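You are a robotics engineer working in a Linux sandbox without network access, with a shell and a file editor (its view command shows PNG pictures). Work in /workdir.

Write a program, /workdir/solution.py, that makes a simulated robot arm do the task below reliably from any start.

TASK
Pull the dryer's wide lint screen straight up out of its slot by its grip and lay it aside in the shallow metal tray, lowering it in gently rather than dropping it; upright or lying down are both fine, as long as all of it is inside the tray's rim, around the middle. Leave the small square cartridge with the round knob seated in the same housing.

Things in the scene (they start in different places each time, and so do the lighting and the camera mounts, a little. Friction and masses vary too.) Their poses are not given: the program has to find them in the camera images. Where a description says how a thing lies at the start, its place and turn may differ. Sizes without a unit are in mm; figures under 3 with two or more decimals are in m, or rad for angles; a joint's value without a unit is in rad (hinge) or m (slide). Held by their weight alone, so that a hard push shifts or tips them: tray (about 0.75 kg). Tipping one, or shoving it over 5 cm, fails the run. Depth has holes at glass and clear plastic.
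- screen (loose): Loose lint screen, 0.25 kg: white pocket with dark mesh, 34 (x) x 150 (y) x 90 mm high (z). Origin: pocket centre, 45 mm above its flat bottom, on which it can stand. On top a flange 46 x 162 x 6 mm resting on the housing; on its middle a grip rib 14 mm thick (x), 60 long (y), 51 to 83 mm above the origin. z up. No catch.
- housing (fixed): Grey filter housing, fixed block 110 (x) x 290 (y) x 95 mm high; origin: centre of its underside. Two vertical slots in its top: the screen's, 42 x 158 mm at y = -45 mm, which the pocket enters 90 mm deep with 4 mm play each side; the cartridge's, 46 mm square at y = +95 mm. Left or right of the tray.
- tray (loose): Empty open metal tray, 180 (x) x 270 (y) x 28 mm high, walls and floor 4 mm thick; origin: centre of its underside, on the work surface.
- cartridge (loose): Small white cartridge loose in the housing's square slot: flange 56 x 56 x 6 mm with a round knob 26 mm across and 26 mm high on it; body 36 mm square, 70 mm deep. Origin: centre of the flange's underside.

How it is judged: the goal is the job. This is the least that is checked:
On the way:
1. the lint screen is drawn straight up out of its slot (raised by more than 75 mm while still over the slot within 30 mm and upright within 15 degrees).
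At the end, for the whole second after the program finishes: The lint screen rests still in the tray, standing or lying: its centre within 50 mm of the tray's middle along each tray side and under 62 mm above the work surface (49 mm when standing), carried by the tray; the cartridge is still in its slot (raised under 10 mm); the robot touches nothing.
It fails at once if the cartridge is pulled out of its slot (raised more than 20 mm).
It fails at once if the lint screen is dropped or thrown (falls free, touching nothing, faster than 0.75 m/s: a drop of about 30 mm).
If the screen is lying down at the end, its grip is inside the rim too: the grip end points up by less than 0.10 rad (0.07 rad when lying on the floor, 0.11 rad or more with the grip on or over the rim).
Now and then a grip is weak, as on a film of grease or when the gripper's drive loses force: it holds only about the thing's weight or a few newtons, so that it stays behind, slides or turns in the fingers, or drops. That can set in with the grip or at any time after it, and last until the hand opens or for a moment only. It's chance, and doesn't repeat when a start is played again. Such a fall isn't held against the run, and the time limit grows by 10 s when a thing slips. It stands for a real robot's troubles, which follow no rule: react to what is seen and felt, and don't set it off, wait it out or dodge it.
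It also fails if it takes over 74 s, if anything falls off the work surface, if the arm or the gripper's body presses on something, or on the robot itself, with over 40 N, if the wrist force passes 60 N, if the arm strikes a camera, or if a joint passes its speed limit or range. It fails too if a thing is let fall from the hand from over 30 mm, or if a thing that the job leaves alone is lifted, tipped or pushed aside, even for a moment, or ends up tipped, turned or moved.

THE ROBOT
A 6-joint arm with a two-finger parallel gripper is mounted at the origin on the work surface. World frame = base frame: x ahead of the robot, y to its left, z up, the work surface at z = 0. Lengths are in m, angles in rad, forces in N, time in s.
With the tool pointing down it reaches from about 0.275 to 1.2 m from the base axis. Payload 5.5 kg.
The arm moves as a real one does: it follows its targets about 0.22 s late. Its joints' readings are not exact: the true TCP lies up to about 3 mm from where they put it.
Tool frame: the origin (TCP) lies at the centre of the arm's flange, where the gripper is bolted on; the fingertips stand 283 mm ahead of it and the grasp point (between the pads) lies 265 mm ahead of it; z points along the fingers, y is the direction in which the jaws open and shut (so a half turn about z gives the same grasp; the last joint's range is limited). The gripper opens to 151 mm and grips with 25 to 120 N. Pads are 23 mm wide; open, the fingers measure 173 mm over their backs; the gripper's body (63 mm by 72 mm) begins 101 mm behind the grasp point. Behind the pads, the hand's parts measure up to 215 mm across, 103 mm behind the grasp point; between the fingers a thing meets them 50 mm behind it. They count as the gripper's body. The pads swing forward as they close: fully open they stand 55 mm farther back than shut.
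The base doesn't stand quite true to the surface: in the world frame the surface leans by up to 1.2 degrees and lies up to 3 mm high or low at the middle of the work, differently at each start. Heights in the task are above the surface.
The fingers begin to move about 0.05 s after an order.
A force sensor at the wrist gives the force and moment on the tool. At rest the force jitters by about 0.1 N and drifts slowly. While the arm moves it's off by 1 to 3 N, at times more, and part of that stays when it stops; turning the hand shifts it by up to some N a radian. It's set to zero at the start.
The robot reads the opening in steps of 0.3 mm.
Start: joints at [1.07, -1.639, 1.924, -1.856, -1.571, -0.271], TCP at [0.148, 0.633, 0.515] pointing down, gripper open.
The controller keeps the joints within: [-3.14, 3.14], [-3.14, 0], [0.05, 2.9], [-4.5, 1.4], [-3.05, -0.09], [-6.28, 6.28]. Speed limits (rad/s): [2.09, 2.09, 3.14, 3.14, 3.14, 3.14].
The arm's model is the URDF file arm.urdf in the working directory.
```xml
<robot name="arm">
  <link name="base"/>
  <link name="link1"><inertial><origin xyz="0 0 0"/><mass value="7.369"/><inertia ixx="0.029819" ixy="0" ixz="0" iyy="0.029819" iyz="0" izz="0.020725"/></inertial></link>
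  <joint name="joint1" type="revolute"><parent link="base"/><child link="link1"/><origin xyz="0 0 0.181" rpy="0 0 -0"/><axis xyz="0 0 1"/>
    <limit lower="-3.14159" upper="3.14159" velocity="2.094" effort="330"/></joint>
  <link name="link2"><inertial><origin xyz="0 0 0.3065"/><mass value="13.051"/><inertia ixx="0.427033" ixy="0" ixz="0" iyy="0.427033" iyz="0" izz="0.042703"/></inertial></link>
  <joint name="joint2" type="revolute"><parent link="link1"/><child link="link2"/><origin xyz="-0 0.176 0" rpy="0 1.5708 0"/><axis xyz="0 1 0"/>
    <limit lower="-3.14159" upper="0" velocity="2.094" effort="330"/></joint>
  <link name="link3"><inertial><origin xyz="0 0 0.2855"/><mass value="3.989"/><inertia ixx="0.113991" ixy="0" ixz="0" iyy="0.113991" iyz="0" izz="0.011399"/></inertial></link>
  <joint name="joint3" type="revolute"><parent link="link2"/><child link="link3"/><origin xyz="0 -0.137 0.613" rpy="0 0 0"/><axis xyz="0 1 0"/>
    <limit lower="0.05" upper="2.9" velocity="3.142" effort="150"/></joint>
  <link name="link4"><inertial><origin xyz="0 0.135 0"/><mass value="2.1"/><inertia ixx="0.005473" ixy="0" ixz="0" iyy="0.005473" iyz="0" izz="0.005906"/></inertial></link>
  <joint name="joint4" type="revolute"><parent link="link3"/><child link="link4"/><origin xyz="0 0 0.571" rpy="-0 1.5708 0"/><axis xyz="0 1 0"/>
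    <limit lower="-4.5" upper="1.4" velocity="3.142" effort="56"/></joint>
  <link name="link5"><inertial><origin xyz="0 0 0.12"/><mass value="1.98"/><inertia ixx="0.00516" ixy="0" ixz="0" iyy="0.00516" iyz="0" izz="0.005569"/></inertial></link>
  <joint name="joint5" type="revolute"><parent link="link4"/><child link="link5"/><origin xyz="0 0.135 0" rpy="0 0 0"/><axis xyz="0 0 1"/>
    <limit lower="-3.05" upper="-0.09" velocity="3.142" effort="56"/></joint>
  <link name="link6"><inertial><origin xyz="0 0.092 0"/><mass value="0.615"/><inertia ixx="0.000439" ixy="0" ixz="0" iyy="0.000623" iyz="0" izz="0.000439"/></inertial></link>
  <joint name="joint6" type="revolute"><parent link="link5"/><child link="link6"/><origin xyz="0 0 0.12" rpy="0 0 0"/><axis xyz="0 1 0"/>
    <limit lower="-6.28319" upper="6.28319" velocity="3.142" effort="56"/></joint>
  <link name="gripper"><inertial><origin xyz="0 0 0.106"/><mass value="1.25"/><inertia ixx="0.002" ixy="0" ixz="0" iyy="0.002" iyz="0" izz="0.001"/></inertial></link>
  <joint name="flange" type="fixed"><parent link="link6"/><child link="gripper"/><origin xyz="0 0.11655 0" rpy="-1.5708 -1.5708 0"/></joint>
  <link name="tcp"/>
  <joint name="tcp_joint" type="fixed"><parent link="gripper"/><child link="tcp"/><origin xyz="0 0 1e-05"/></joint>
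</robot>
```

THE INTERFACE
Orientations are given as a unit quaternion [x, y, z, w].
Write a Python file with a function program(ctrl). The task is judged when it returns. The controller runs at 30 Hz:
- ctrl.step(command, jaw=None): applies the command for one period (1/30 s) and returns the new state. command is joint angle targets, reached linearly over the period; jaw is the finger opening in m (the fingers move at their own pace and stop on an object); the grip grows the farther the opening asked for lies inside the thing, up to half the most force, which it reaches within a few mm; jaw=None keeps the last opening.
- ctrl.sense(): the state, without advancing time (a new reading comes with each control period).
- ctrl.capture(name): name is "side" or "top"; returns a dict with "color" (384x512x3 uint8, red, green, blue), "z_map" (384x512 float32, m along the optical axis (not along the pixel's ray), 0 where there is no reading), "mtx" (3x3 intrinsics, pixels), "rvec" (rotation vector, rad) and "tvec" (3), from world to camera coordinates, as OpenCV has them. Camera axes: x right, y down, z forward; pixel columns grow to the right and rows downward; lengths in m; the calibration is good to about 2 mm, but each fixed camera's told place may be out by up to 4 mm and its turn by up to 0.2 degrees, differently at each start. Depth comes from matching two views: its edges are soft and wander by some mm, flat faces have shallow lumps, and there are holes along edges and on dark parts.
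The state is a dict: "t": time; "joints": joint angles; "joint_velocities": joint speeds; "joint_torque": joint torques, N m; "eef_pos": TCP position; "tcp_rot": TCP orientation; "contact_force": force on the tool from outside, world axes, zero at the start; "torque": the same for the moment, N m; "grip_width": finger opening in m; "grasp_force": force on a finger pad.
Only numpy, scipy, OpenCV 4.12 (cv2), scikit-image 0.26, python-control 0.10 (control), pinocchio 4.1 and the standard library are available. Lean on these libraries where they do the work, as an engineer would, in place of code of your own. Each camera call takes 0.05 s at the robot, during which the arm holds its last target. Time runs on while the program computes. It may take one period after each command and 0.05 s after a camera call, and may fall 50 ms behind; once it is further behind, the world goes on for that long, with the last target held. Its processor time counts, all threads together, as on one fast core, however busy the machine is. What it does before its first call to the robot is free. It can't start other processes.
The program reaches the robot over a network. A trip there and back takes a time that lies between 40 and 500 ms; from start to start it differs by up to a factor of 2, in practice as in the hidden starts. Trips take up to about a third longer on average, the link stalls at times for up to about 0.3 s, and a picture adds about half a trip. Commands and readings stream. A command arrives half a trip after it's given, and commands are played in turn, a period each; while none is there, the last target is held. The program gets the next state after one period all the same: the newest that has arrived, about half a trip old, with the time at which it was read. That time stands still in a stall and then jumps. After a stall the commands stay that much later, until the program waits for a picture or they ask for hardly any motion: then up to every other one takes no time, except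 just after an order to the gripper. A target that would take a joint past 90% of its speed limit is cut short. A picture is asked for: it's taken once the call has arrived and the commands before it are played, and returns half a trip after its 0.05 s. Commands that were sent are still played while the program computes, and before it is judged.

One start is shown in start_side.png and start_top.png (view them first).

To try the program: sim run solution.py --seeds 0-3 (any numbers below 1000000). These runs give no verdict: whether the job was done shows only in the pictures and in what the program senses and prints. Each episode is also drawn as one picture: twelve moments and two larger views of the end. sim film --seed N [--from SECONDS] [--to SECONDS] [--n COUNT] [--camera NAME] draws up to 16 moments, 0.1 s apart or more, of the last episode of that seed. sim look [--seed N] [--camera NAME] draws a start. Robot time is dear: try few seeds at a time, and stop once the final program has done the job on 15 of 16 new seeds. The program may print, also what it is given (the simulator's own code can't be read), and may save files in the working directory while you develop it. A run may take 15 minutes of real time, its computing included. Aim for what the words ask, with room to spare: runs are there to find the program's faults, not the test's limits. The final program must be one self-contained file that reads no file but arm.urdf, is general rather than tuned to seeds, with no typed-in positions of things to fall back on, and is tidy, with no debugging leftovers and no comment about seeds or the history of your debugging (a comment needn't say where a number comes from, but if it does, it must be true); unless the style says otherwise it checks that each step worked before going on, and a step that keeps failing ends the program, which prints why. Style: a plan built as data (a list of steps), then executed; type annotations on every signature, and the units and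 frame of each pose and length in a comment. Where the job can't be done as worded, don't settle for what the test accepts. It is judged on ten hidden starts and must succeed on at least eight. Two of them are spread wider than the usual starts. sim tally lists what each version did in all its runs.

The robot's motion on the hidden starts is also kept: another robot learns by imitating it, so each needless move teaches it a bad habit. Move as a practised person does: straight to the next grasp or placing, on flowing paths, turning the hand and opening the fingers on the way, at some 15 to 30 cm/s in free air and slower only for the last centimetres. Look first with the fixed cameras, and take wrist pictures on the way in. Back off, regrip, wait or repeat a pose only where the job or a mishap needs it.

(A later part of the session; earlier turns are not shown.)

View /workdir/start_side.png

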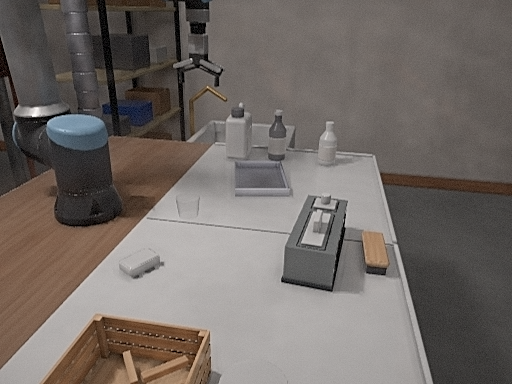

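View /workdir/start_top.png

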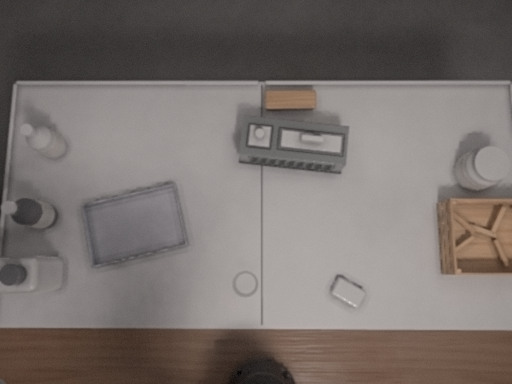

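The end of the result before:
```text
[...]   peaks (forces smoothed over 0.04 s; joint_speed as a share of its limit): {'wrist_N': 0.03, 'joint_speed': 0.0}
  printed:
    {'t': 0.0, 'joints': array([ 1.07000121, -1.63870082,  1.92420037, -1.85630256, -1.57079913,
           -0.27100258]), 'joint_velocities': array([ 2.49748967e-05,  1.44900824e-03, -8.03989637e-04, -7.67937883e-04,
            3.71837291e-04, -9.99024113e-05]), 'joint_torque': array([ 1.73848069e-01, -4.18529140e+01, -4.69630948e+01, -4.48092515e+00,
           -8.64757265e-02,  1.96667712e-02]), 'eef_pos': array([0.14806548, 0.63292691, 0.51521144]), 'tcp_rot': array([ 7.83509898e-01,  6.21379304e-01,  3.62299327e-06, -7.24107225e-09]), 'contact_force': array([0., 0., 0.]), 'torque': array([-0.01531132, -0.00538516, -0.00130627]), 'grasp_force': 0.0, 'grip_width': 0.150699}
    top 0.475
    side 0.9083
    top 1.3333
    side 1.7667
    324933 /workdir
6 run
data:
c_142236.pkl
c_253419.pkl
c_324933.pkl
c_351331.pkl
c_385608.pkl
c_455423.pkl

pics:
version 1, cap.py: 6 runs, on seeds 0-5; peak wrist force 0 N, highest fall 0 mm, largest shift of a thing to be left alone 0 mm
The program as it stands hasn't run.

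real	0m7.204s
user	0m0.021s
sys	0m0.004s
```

```bash
cd /workdir; cat > view.py <<'E'
import numpy as np, pickle, glob, cv2
np.set_printoptions(precision=4,suppress=True)
def cloud(c):
    z=c['z_map'];K=c['mtx'];R=cv2.Rodrigues(np.array(c['rvec'],float))[0]
    v,u=np.indices(z.shape)
    p=np.stack([(u-K[0,2])/K[0,0]*z,(v-K[1,2])/K[1,1]*z,z],-1)
    return (p-np.ravel(c['tvec']))@R
if __name__=='__main__':
  rows=[]
  for f in sorted(glob.glob('data/c_*')):
    d=pickle.load(open(f,'rb'));r=[]
    for k in ['top','side']:
        c=d[k][0];P=cloud(c);R=cv2.Rodrigues(np.array(c['rvec'],float))[0]
        print(f,k,c['mtx'].ravel()[[0,2,5]],-R.T@c['tvec'],R[2])
        h=cv2.applyColorMap(np.clip((P[...,2]+.02)/.17*255,0,255).astype('u1'),cv2.COLORMAP_TURBO);h[c['z_map']==0]=0
        r+=[c['color'][...,::-1],h]
    rows.append(np.hstack(r))
  cv2.imwrite('a.png',np.vstack(rows[:3]));cv2.imwrite('b.png',np.vstack(rows[3:]))
E
python3 view.py
```

View /workdir/a.png

View /workdir/b.png

```text
data/c_142236.pkl top [435.8021 250.7363 196.4181] [0.314  0.0365 1.2317] [ 0.1793 -0.0115 -0.9837]
data/c_142236.pkl side [409.8015 258.6349 197.0375] [ 0.6595 -0.999   0.5656] [-0.1134  0.8964 -0.4286]
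data/c_253419.pkl top [435.8021 250.7363 196.4181] [0.3241 0.0124 1.2097] [ 0.1726  0.008  -0.985 ]
data/c_253419.pkl side [409.8015 258.6349 197.0375] [ 0.6665 -1.0143  0.5354] [-0.1244  0.9109 -0.3935]
data/c_324933.pkl top [435.8021 250.7363 196.4181] [0.318  0.0272 1.2204] [ 0.168  -0.0019 -0.9858]
data/c_324933.pkl side [409.8015 258.6349 197.0375] [ 0.6501 -1.0064  0.5442] [-0.1219  0.9139 -0.3872]
data/c_351331.pkl top [435.8021 250.7363 196.4181] [0.3238 0.0272 1.2394] [ 0.1711  0.0119 -0.9852]
data/c_351331.pkl side [409.8015 258.6349 197.0375] [ 0.6883 -1.0182  0.5778] [-0.1652  0.8947 -0.4151]
data/c_385608.pkl top [435.8021 250.7363 196.4181] [0.3072 0.0296 1.228 ] [ 0.1663  0.0169 -0.9859]
data/c_385608.pkl side [409.8015 258.6349 197.0375] [ 0.6351 -0.9895  0.5384] [-0.1145  0.9079 -0.4031]
data/c_455423.pkl top [435.8021 250.7363 196.4181] [0.3291 0.037  1.2329] [ 0.1648 -0.0017 -0.9863]
data/c_455423.pkl side [409.8015 258.6349 197.0375] [ 0.675  -0.9931  0.557 ] [-0.1326  0.9001 -0.4151]
```

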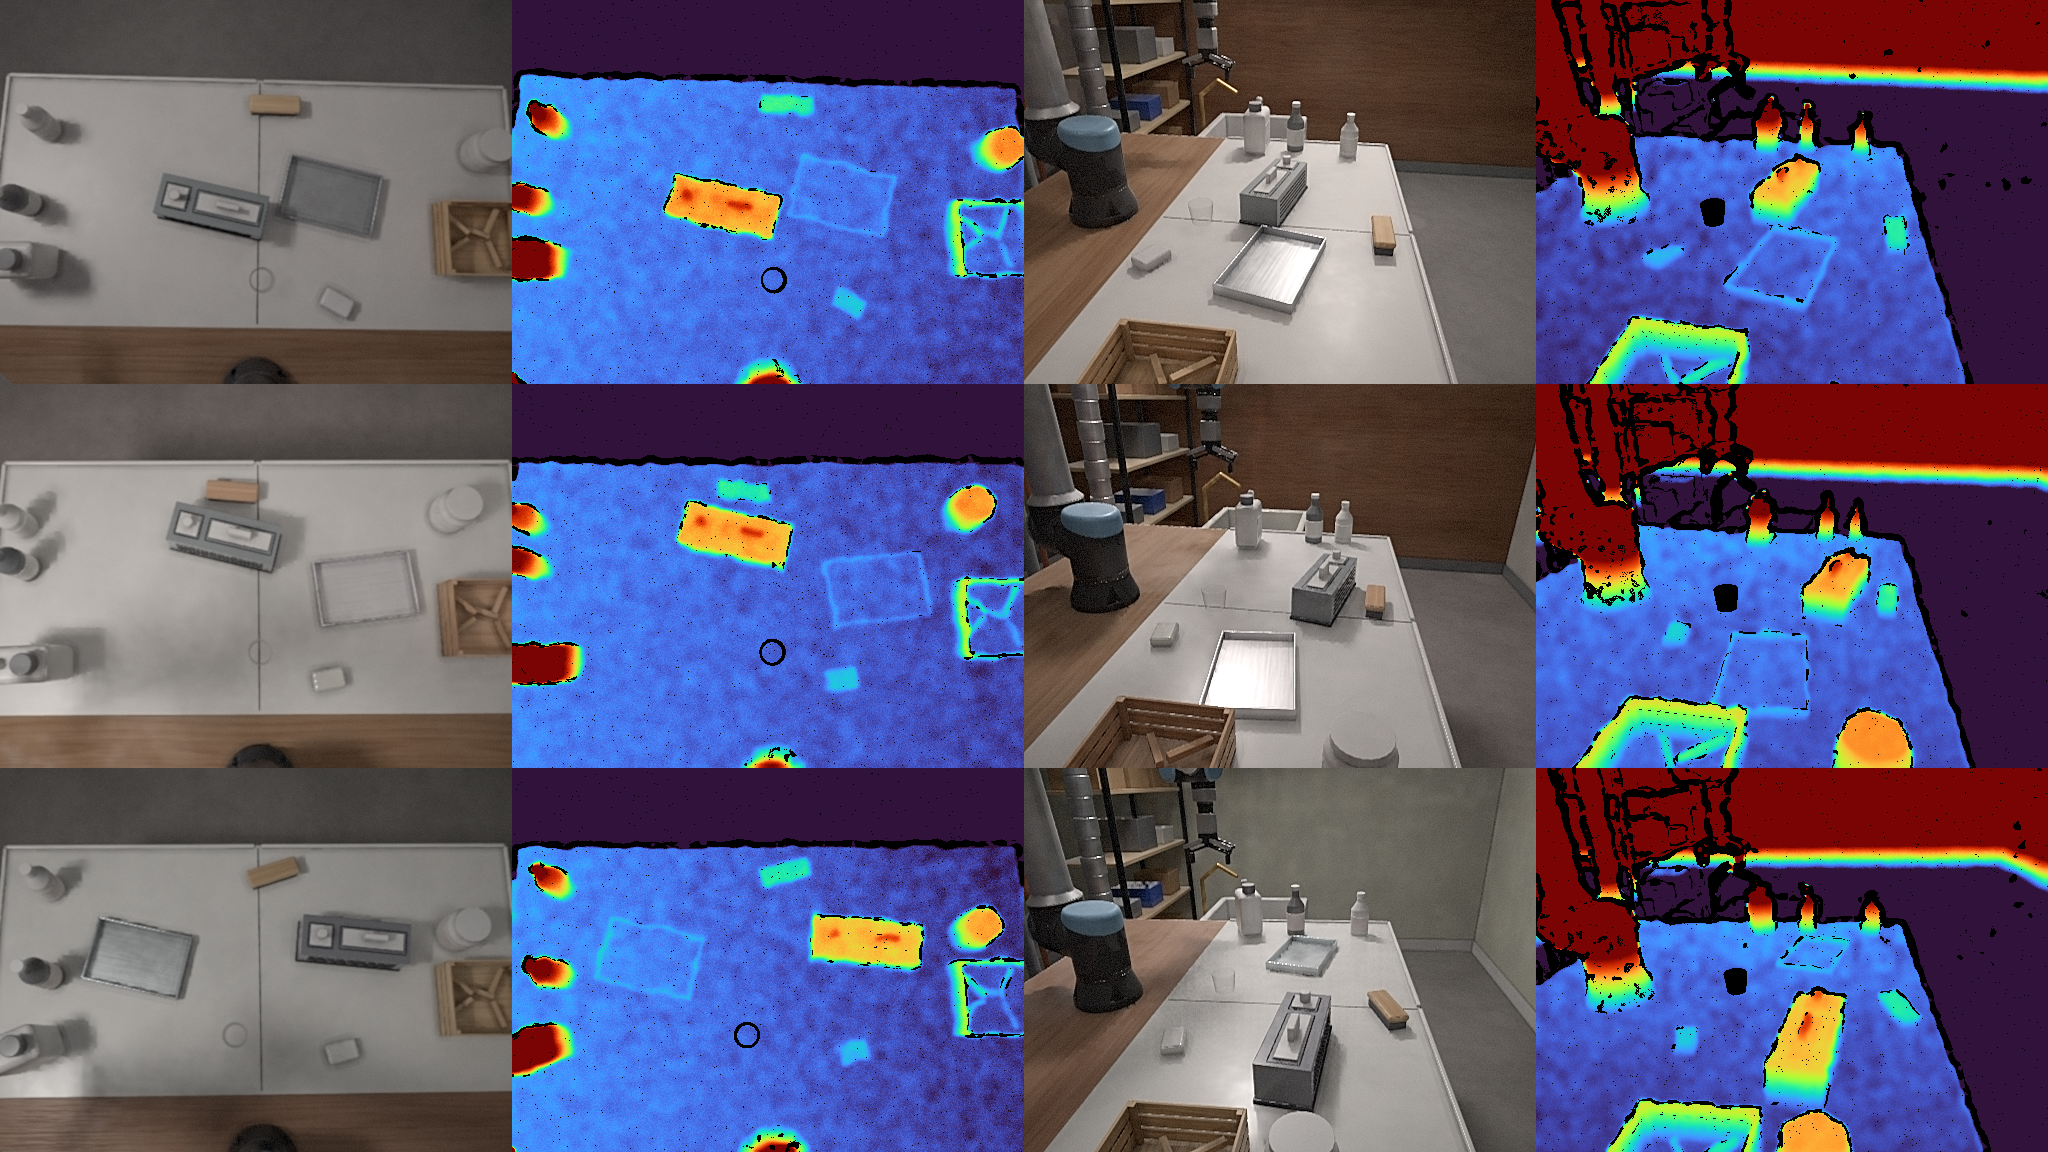

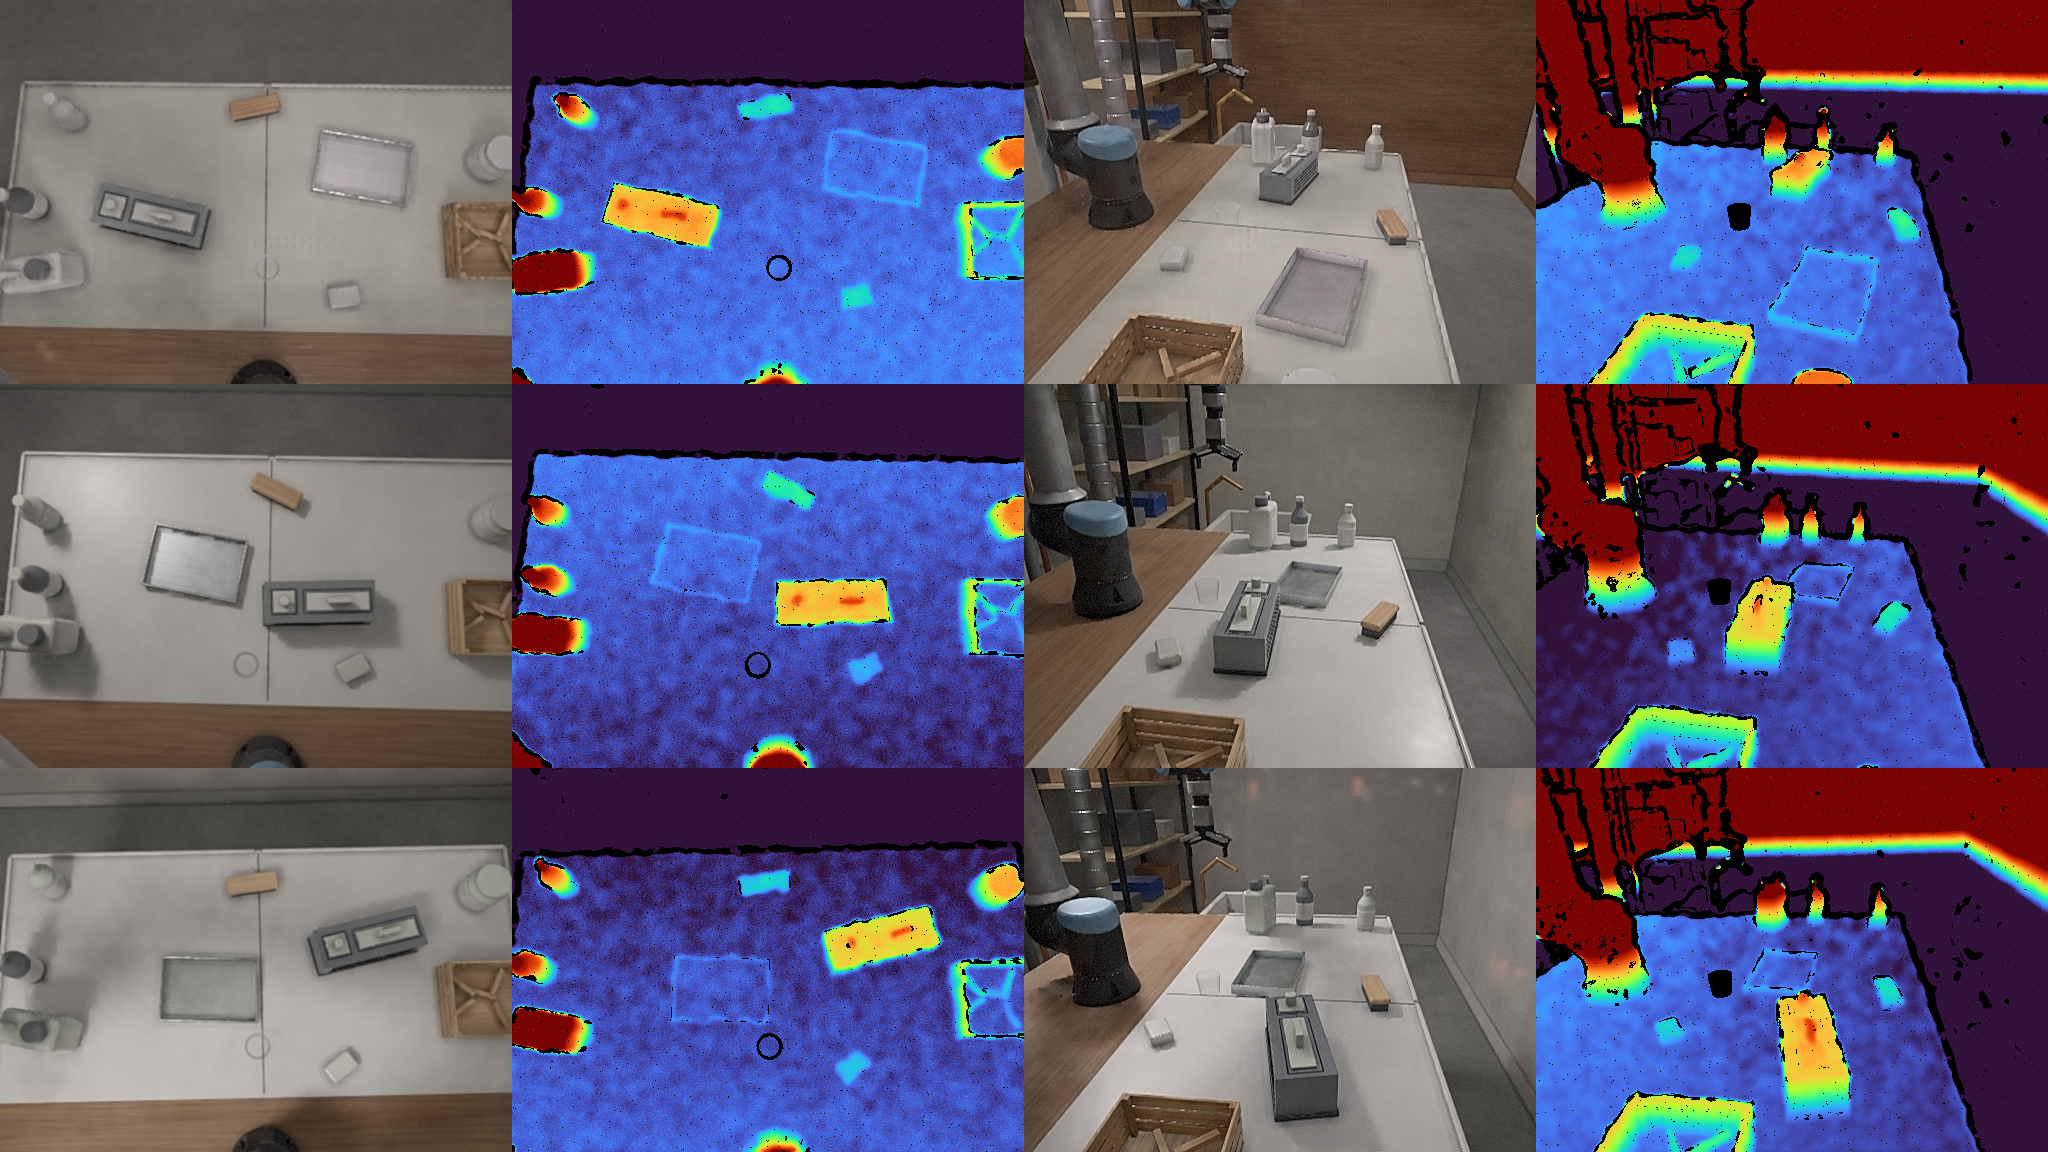

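```bash
cd /workdir; cat > view2.py <<'E'
from view import *
from scipy import ndimage as ni
def plane(P,z):
    m=(z>0)&(abs(P[...,2])<.03)&(P[...,0]>.2)&(P[...,0]<.85)&(abs(P[...,1])<.6)
    Q=P[m];A=np.c_[Q[:,:2],np.ones(len(Q))];k=np.ones(len(Q),bool)
    for t in [.012,.007,.005,.005]:
        w=np.linalg.lstsq(A[k],Q[k,2],rcond=None)[0];k=abs(A@w-Q[:,2])<t
    return w,np.std((A@w-Q[:,2])[k])
rows=[]
for f in sorted(glob.glob('data/c_*')):
    d=pickle.load(open(f,'rb'));r=[]
    c=d['top'][0];P=cloud(c);w,s=plane(P,c['z_map']);print(w,s,plane(cloud(d['side'][0]),d['side'][0]['z_map']))
    dz=d['top'][1]['z_map']-c['z_map'];print(' temporal',np.std(dz[150:300,200:300][abs(dz[150:300,200:300])<.02]),np.std(cv2.blur(np.where(abs(dz)<.02,dz,0),(5,5))[250:300,100:200]))
    H=P[...,2]-P[...,:2]@w[:2]-w[2]
    l,n=ni.label((H>.08)&(H<.14)&(c['z_map']>0)&(abs(P[...,1])<.5));i=np.argmax(np.bincount(l.ravel())[1:])+1
    ctr=P[l==i].mean(0);print(ctr,np.median(H[l==i]))
    for k in ['top','side']:
        c=d[k][0];P=cloud(c);H=P[...,2]-P[...,:2]@w[:2]-w[2]
        u,v=cv2.projectPoints(ctr[None],np.array(c['rvec']),np.array(c['tvec']),c['mtx'],None)[0].ravel().astype(int)
        h=cv2.applyColorMap(np.clip((H-.07)/.07*255,0,255).astype('u1'),cv2.COLORMAP_TURBO);h[c['z_map']==0]=0
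        for im in [c['color'][...,::-1],h]: r.append(cv2.resize(im[v-40:v+40,u-64:u+64],None,fx=4,fy=4,interpolation=cv2.INTER_CUBIC))
    rows.append(np.hstack(r))
cv2.imwrite('a.png',np.vstack(rows))
E
python3 view2.py
```

View /workdir/a.png

```text
[ 0.005   0.0132 -0.0001] 0.0025024103046576303 (array([ 0.0065,  0.0136, -0.0046]), np.float64(0.0022483053090016692))
 temporal 0.0043811244 0.0018631007
[0.4936 0.1255 0.1016] 0.09616501550470452
[-0.0001  0.0111  0.    ] 0.002463091217320308 (array([-0.0058,  0.0104,  0.0051]), np.float64(0.002337218668432004))
 temporal 0.0039934563 0.0014740217
[0.6449 0.0945 0.0982] 0.09599268691419913
[-0.001   0.0177  0.0002] 0.002487473319039334 (array([-0.0004,  0.0191,  0.0005]), np.float64(0.0022201094041331996))
 temporal 0.0039023135 0.0017154025
[ 0.5712 -0.2509  0.0921] 0.09588840655992595
[-0.0124 -0.005   0.006 ] 0.0025062003519121627 (array([-0.0121, -0.0024,  0.0073]), np.float64(0.002380741973243193))
 temporal 0.0039239833 0.0018869312
[0.4707 0.3105 0.097 ] 0.09719202234156463
[ 0.0191  0.0041 -0.0135] 0.0024862715015922547 (array([ 0.0189,  0.002 , -0.0187]), np.float64(0.002110956283109689))
 temporal 0.0041700453 0.0017945817
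[ 0.4463 -0.1308  0.0924] 0.09676149890822477
[-0.0173  0.0028 -0.0007] 0.0025167789391298645 (array([-0.0189, -0.0026,  0.0047]), np.float64(0.00223335088869579))
 temporal 0.003987543 0.0018676348
[ 0.5868 -0.2857  0.0863] 0.09698741283122805
```

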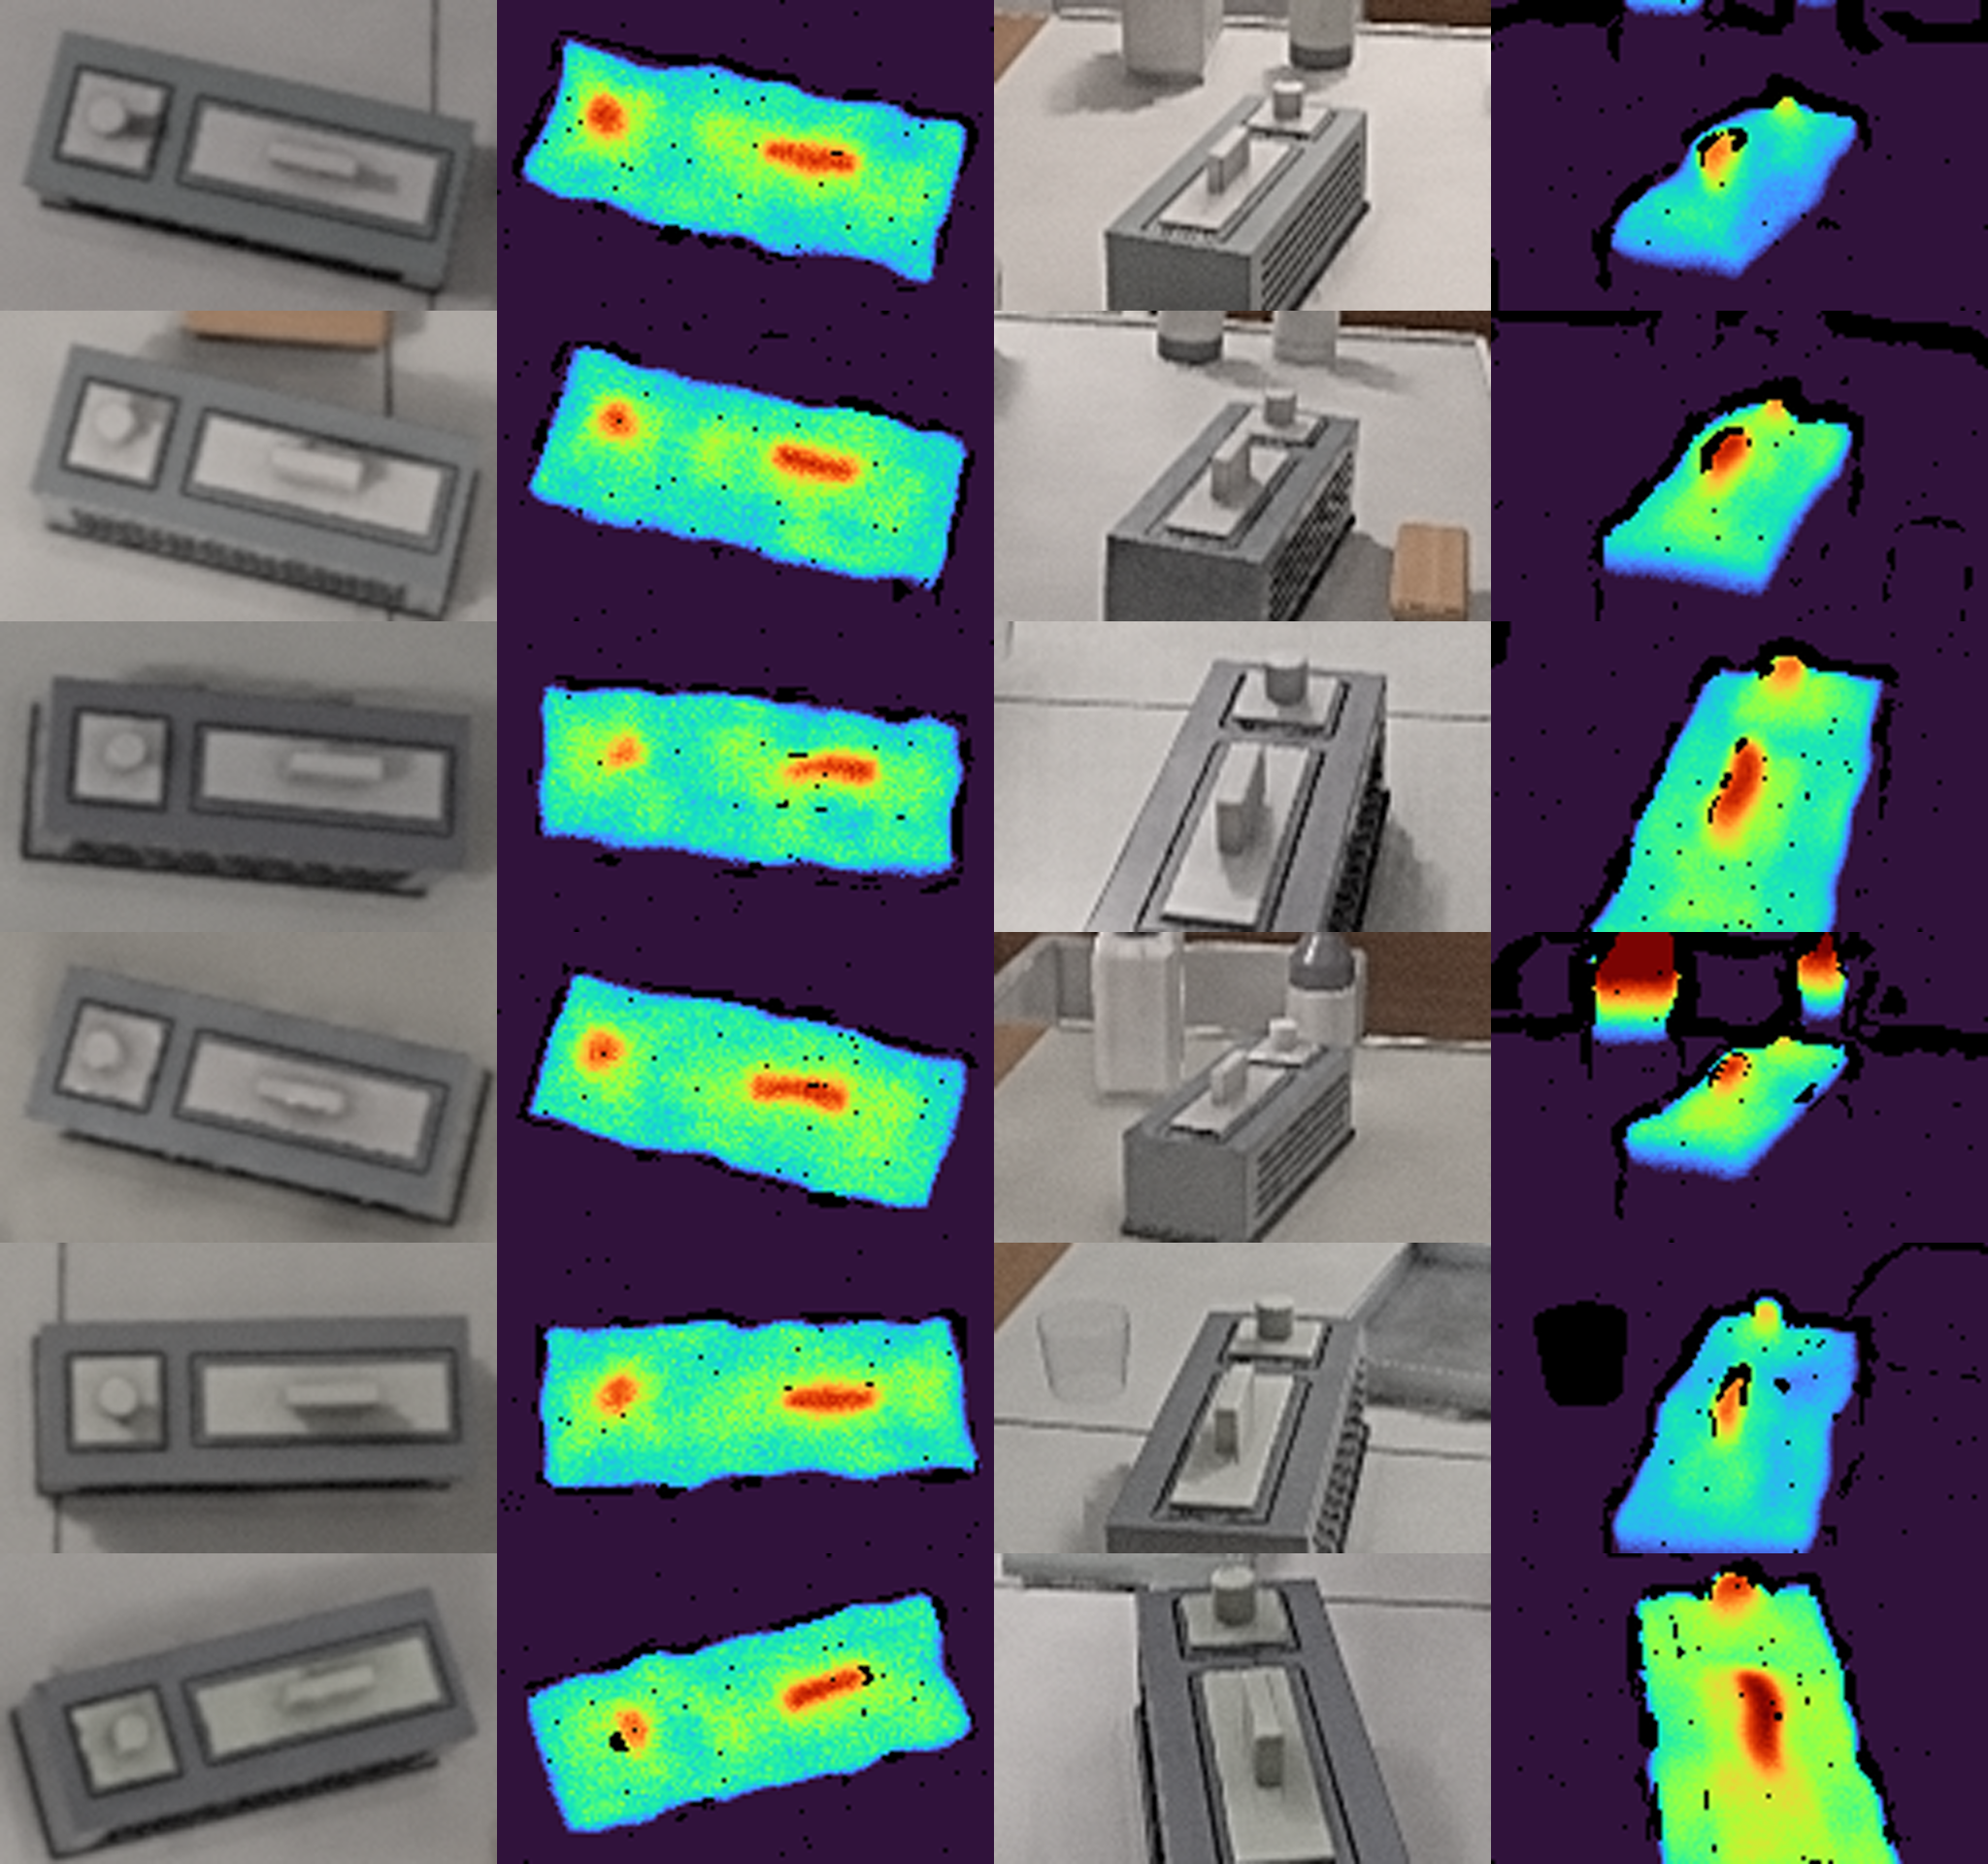

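```bash
cd /workdir; cat > per.py <<'E'
from __future__ import annotations
from dataclasses import dataclass, field, replace
from typing import Any, Callable, Iterable
import cv2
import numpy as np
import pinocchio as pin
from scipy import ndimage, optimize
from scipy.spatial.transform import Rotation, Slerp
Array = np.ndarray
UP=np.array([0,0,1.])
HOUSING=np.array([.110,.290,.095]);TRAY=np.array([.180,.270,.028]);TRAY_WALL=.004
FLANGE=np.array([.046,.162,.006]);SLOT_Y=-.045;CARTRIDGE_Y=.095;CARTRIDGE_FLANGE=np.array([.056,.056])
CELL=.004
GRID=np.stack(np.meshgrid(np.arange(.10,1.05,CELL),np.arange(-.80,.80,CELL),indexing='ij'),-1)
class StepFailed(Exception):pass
def turn2d(a): return np.array([[np.cos(a),-np.sin(a)],[np.sin(a),np.cos(a)]])
class View:
    def __init__(self,shot):
        self.grey=cv2.cvtColor(shot['color'],cv2.COLOR_RGB2GRAY).astype(np.float32)
        self.depth=shot['z_map'];self.valid=self.depth>0;self.mtx=np.asarray(shot['mtx'],float)
        self.pose=pin.SE3(cv2.Rodrigues(np.asarray(shot['rvec'],float))[0],np.asarray(shot['tvec'],float).ravel()).inverse()
        rows,cols=np.indices(self.depth.shape)
        self.rays=np.stack([cols,rows,np.ones_like(rows)],-1)@np.linalg.inv(self.mtx).T
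    def points(self): return (self.rays*self.depth[...,None])@self.pose.rotation.T+self.pose.translation
    def sample(self,image,points):
        p=(points-self.pose.translation)@self.pose.rotation@self.mtx.T
        return ndimage.map_coordinates(image,[p[...,1]/p[...,2],p[...,0]/p[...,2]],order=1)
    def plane(self):
        p=self.points()[::3,::3][self.valid[::3,::3]]
        p=p[(abs(p[:,2])<.03)&np.all((p[:,:2]>GRID[0,0])&(p[:,:2]<GRID[-1,-1]),1)]
        A=np.c_[p[:,:2],np.ones(len(p))];k=np.ones(len(p),bool)
        for t in (.012,.008,.005,.005,.005):
            w=np.linalg.lstsq(A[k],p[k,2],rcond=None)[0];k=abs(A@w-p[:,2])<t
        return w
    def heights(self):
        w=self.plane();P=self.points();H=P[...,2]-P[...,:2]@w[:2]-w[2]
        i=ndimage.distance_transform_edt(~self.valid,return_distances=False,return_indices=True)
        return H[tuple(i)]
def lift(xy,w,h): return np.concatenate([xy,(xy@w[:2]+w[2]+h)[...,None]],-1)
def match(score,size,profile):
    n=int(np.hypot(*size[:2])/2/CELL)+6
    o=np.stack(np.mgrid[-n:n+1,-n:n+1],-1)*CELL;best=(-np.inf,)
    for a in np.radians(np.arange(-90,90,4)):
        k=profile(np.max(abs(o@turn2d(a))-size[:2]/2,-1))
        r=cv2.filter2D(score.astype('f4'),-1,k.astype('f4'),borderType=cv2.BORDER_CONSTANT)
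        i=np.unravel_index(r.argmax(),r.shape)
        if r[i]>best[0]:best=(r[i],GRID[i],a)
    return best
def band(d,a,b): m=(d>a)&(d<=b);return m/m.sum()
def outline(size):
    P=[];N=[]
    for ax in (0,1):
        for s in (-1,1):
            t=np.arange(-size[1-ax]/2+.004,size[1-ax]/2-.003,.002);p=np.zeros((len(t),2));p[:,1-ax]=t;p[:,ax]=s*size[ax]/2
            n=np.zeros_like(p);n[:,ax]=s;P.append(p);N.append(n)
    return np.vstack(P),np.vstack(N)
def contrast(v,w,xy,a):
    p,n=outline(FLANGE)
    f=lambda d:v.sample(v.grey,lift((p+d*n)@turn2d(a).T+xy,w,.101))
    return np.mean(f(-.002)-f(.002))
if __name__=='__main__':
  import glob,pickle,time
  np.set_printoptions(precision=4,suppress=True);ims=[]
  for f in sorted(glob.glob('data/c_*')):
   d=pickle.load(open(f,'rb'))
   for j in (0,1):
    t0=time.process_time()
    top,side=View(d['top'][j]),View(d['side'][j]);w=top.plane();ws=side.plane();H=top.heights()
    h=top.sample(H,lift(GRID,w,.095))
    s,xy,a=match((h>.07)&(h<.145),HOUSING,lambda d:band(d,-1,0)-band(d,0,.02))
    h=top.sample(H,lift(GRID,w,.024));h=np.where(ndimage.maximum_filter(abs(h),5)>.035,0,np.clip(h,-.004,.015))
    tr=match(h,TRAY,lambda d:band(d,-.008,.002)-.5*band(d,.008,.02)-.5*band(d,-.03,-.014))
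    c=[]
    for b in (a,a+np.pi):
        x0=np.r_[xy+turn2d(b)@[0,SLOT_Y],b]
        r=optimize.minimize(lambda x:-contrast(top,w,x[:2],x[2]),x0,method='Nelder-Mead',options=dict(initial_simplex=x0+np.vstack([np.zeros(3),np.diag([.004,.004,.04])]),xatol=1e-4,fatol=.05))
        c.append((r.fun,r.x,r.x-x0))
    c.sort(key=lambda x:x[0]);x=c[0][1]
    ray=x[:2]-side.pose.translation[:2];ray/=np.linalg.norm(ray);B=np.array([[ray[1],-ray[0]],ray])
    r=optimize.brute(lambda u:-contrast(side,ws,x[:2]+u@B,x[2]),[(-.014,.014),(-.024,.024)],Ns=13,full_output=True)
    print(f[7:13],'hous %.2f'%s,'tray %.4f'%tr[0],tr[1],round(tr[2],2),'fl',x,c[0][2],round(c[0][0]),round(c[1][0]),'side',r[0]*1e3,round(r[1]),'z',np.array([w@[.53,0,1],ws@[.53,0,1]])*1e3,round(time.process_time()-t0,2))
   row=[]
   for v,k,ww,o in ((top,'top',w,0),(side,'side',ws,r[0]@B)):
    im=cv2.resize(d[k][1]['color'][...,::-1],None,fx=2,fy=2)
    for P in (lift(outline(FLANGE)[0]@turn2d(x[2]).T+x[:2]+o,ww,.101),lift(outline(TRAY)[0]@turn2d(tr[2]).T+tr[1],ww,.028)):
        p=(P-v.pose.translation)@v.pose.rotation@v.mtx.T;p=np.round(p[:,:2]/p[:,2:]*2+.5).astype(int);im[p[:,1],p[:,0]]=(0,0,255)
    row.append(im[200:680,100:950] if k=='top' else im[200:680,350:750])
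   ims.append(np.hstack(row))
  cv2.imwrite('a.png',np.hstack([np.vstack(ims[:3]),np.vstack(ims[3:])]))
E
OMP_NUM_THREADS=1 OPENBLAS_NUM_THREADS=1 python3 per.py
python3 - <<'E'
import sys;sys.path.insert(0,'/workdir')
from view import *
for f in sorted(glob.glob('/workdir/data/c_*')):
    d=pickle.load(open(f,'rb'))
    for k in ('top','side'):
        P=cloud(d[k][0])[d[k][0]['z_map']>0];P=P[(P[:,0]>.29)&(P[:,0]<.9)&(abs(P[:,1])<.75)&(P[:,2]<.4)];print(k,P[np.argsort(P[:,2])[-3]],end=' ')
    print()
E
```

View /workdir/a.png

```text
142236 hous 0.89 tray 0.0083 [ 0.54 -0.2 ] -0.24 fl [ 0.4903  0.0839 -0.2036] [ 0.0021  0.0002 -0.029 ] -42 -24 side [-4.0293 -2.182 ] -46 z [ 2.3698 -1.2175] 0.43
142236 hous 0.90 tray 0.0086 [ 0.544 -0.2  ] -0.24 fl [ 0.4903  0.0839 -0.204 ] [ 0.0021  0.0042 -0.0295] -42 -24 side [-4.1041 -1.5484] -46 z [ 2.4037 -1.4929] 0.42
253419 hous 0.90 tray 0.0086 [ 0.508 -0.292] 0.1 fl [ 0.6399  0.0508 -0.2434] [0.0068 0.0025 0.0009] -50 -30 side [-5.5395 -3.5445] -46 z [-0.1504  2.0581] 0.41
253419 hous 0.88 tray 0.0087 [ 0.508 -0.292] 0.1 fl [ 0.64    0.0509 -0.2429] [ 0.0029 -0.0055  0.0014] -49 -23 side [-5.628  -3.5539] -46 z [-0.1469  1.973 ] 0.42
324933 hous 0.90 tray 0.0085 [0.544 0.34 ] -0.24 fl [ 0.5733 -0.2989 -0.1109] [ 0.006  -0.0021 -0.0062] -46 -27 side [ 0.  -4.3] -57 z [-0.4755  0.2865] 0.43
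324933 hous 0.89 tray 0.0087 [0.544 0.34 ] -0.24 fl [ 0.5732 -0.2989 -0.1108] [ 0.0059 -0.0022 -0.006 ] -46 -28 side [ 0.     -4.0406] -56 z [-0.297  -0.0194] 0.41
351331 hous 0.92 tray 0.0096 [ 0.624 -0.276] -0.17 fl [ 0.4651  0.2729 -0.2143] [0.004  0.0045 0.0301] -42 -25 side [0.  3.7] -28 z [-0.4391  0.8522] 0.42
351331 hous 0.94 tray 0.0089 [ 0.624 -0.276] -0.17 fl [ 0.4651  0.2728 -0.2143] [0.004  0.0045 0.0301] -42 -25 side [0.    3.925] -27 z [-0.2608  0.7618] 0.41
385608 hous 0.92 tray 0.0084 [0.56  0.212] -0.17 fl [ 0.4489 -0.1786  0.035 ] [-0.0006  0.0024  0.0001] -44 -28 side [1.6414 5.6028] -67 z [-3.4892 -8.9512] 0.41
385608 hous 0.93 tray 0.0078 [0.56  0.212] -0.17 fl [ 0.4489 -0.1786  0.0343] [-0.0006  0.0023 -0.0006] -44 -28 side [1.6602 5.5281] -67 z [-3.3819 -8.963 ] 0.4
455423 hous 0.91 tray 0.0075 [0.468 0.152] -0.03 fl [ 0.5981 -0.3323  0.2224] [-0.0008 -0.0006 -0.022 ] -41 -29 side [ 2.1322 -4.5023] -75 z [-9.8269 -5.4128] 0.39
455423 hous 0.89 tray 0.0074 [0.464 0.152] -0.03 fl [ 0.5981 -0.3323  0.2222] [-0.0008 -0.0007 -0.0221] -41 -28 side [ 2.1002 -4.4009] -75 z [-9.8474 -5.4279] 0.39
top [0.346  0.57   0.2198] side [0.3495 0.5912 0.2027] 
top [0.3111 0.5314 0.2168] side [0.314  0.5249 0.2035] 
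top [0.3011 0.5899 0.2178] side [0.2979 0.5688 0.2058] 
top [0.3385 0.5326 0.2089] side [0.3239 0.5296 0.1981] 
top [0.3552 0.5727 0.2015] side [0.3574 0.5593 0.1928] 
top [0.3425 0.5693 0.2044] side [0.3641 0.5406 0.1907]
```

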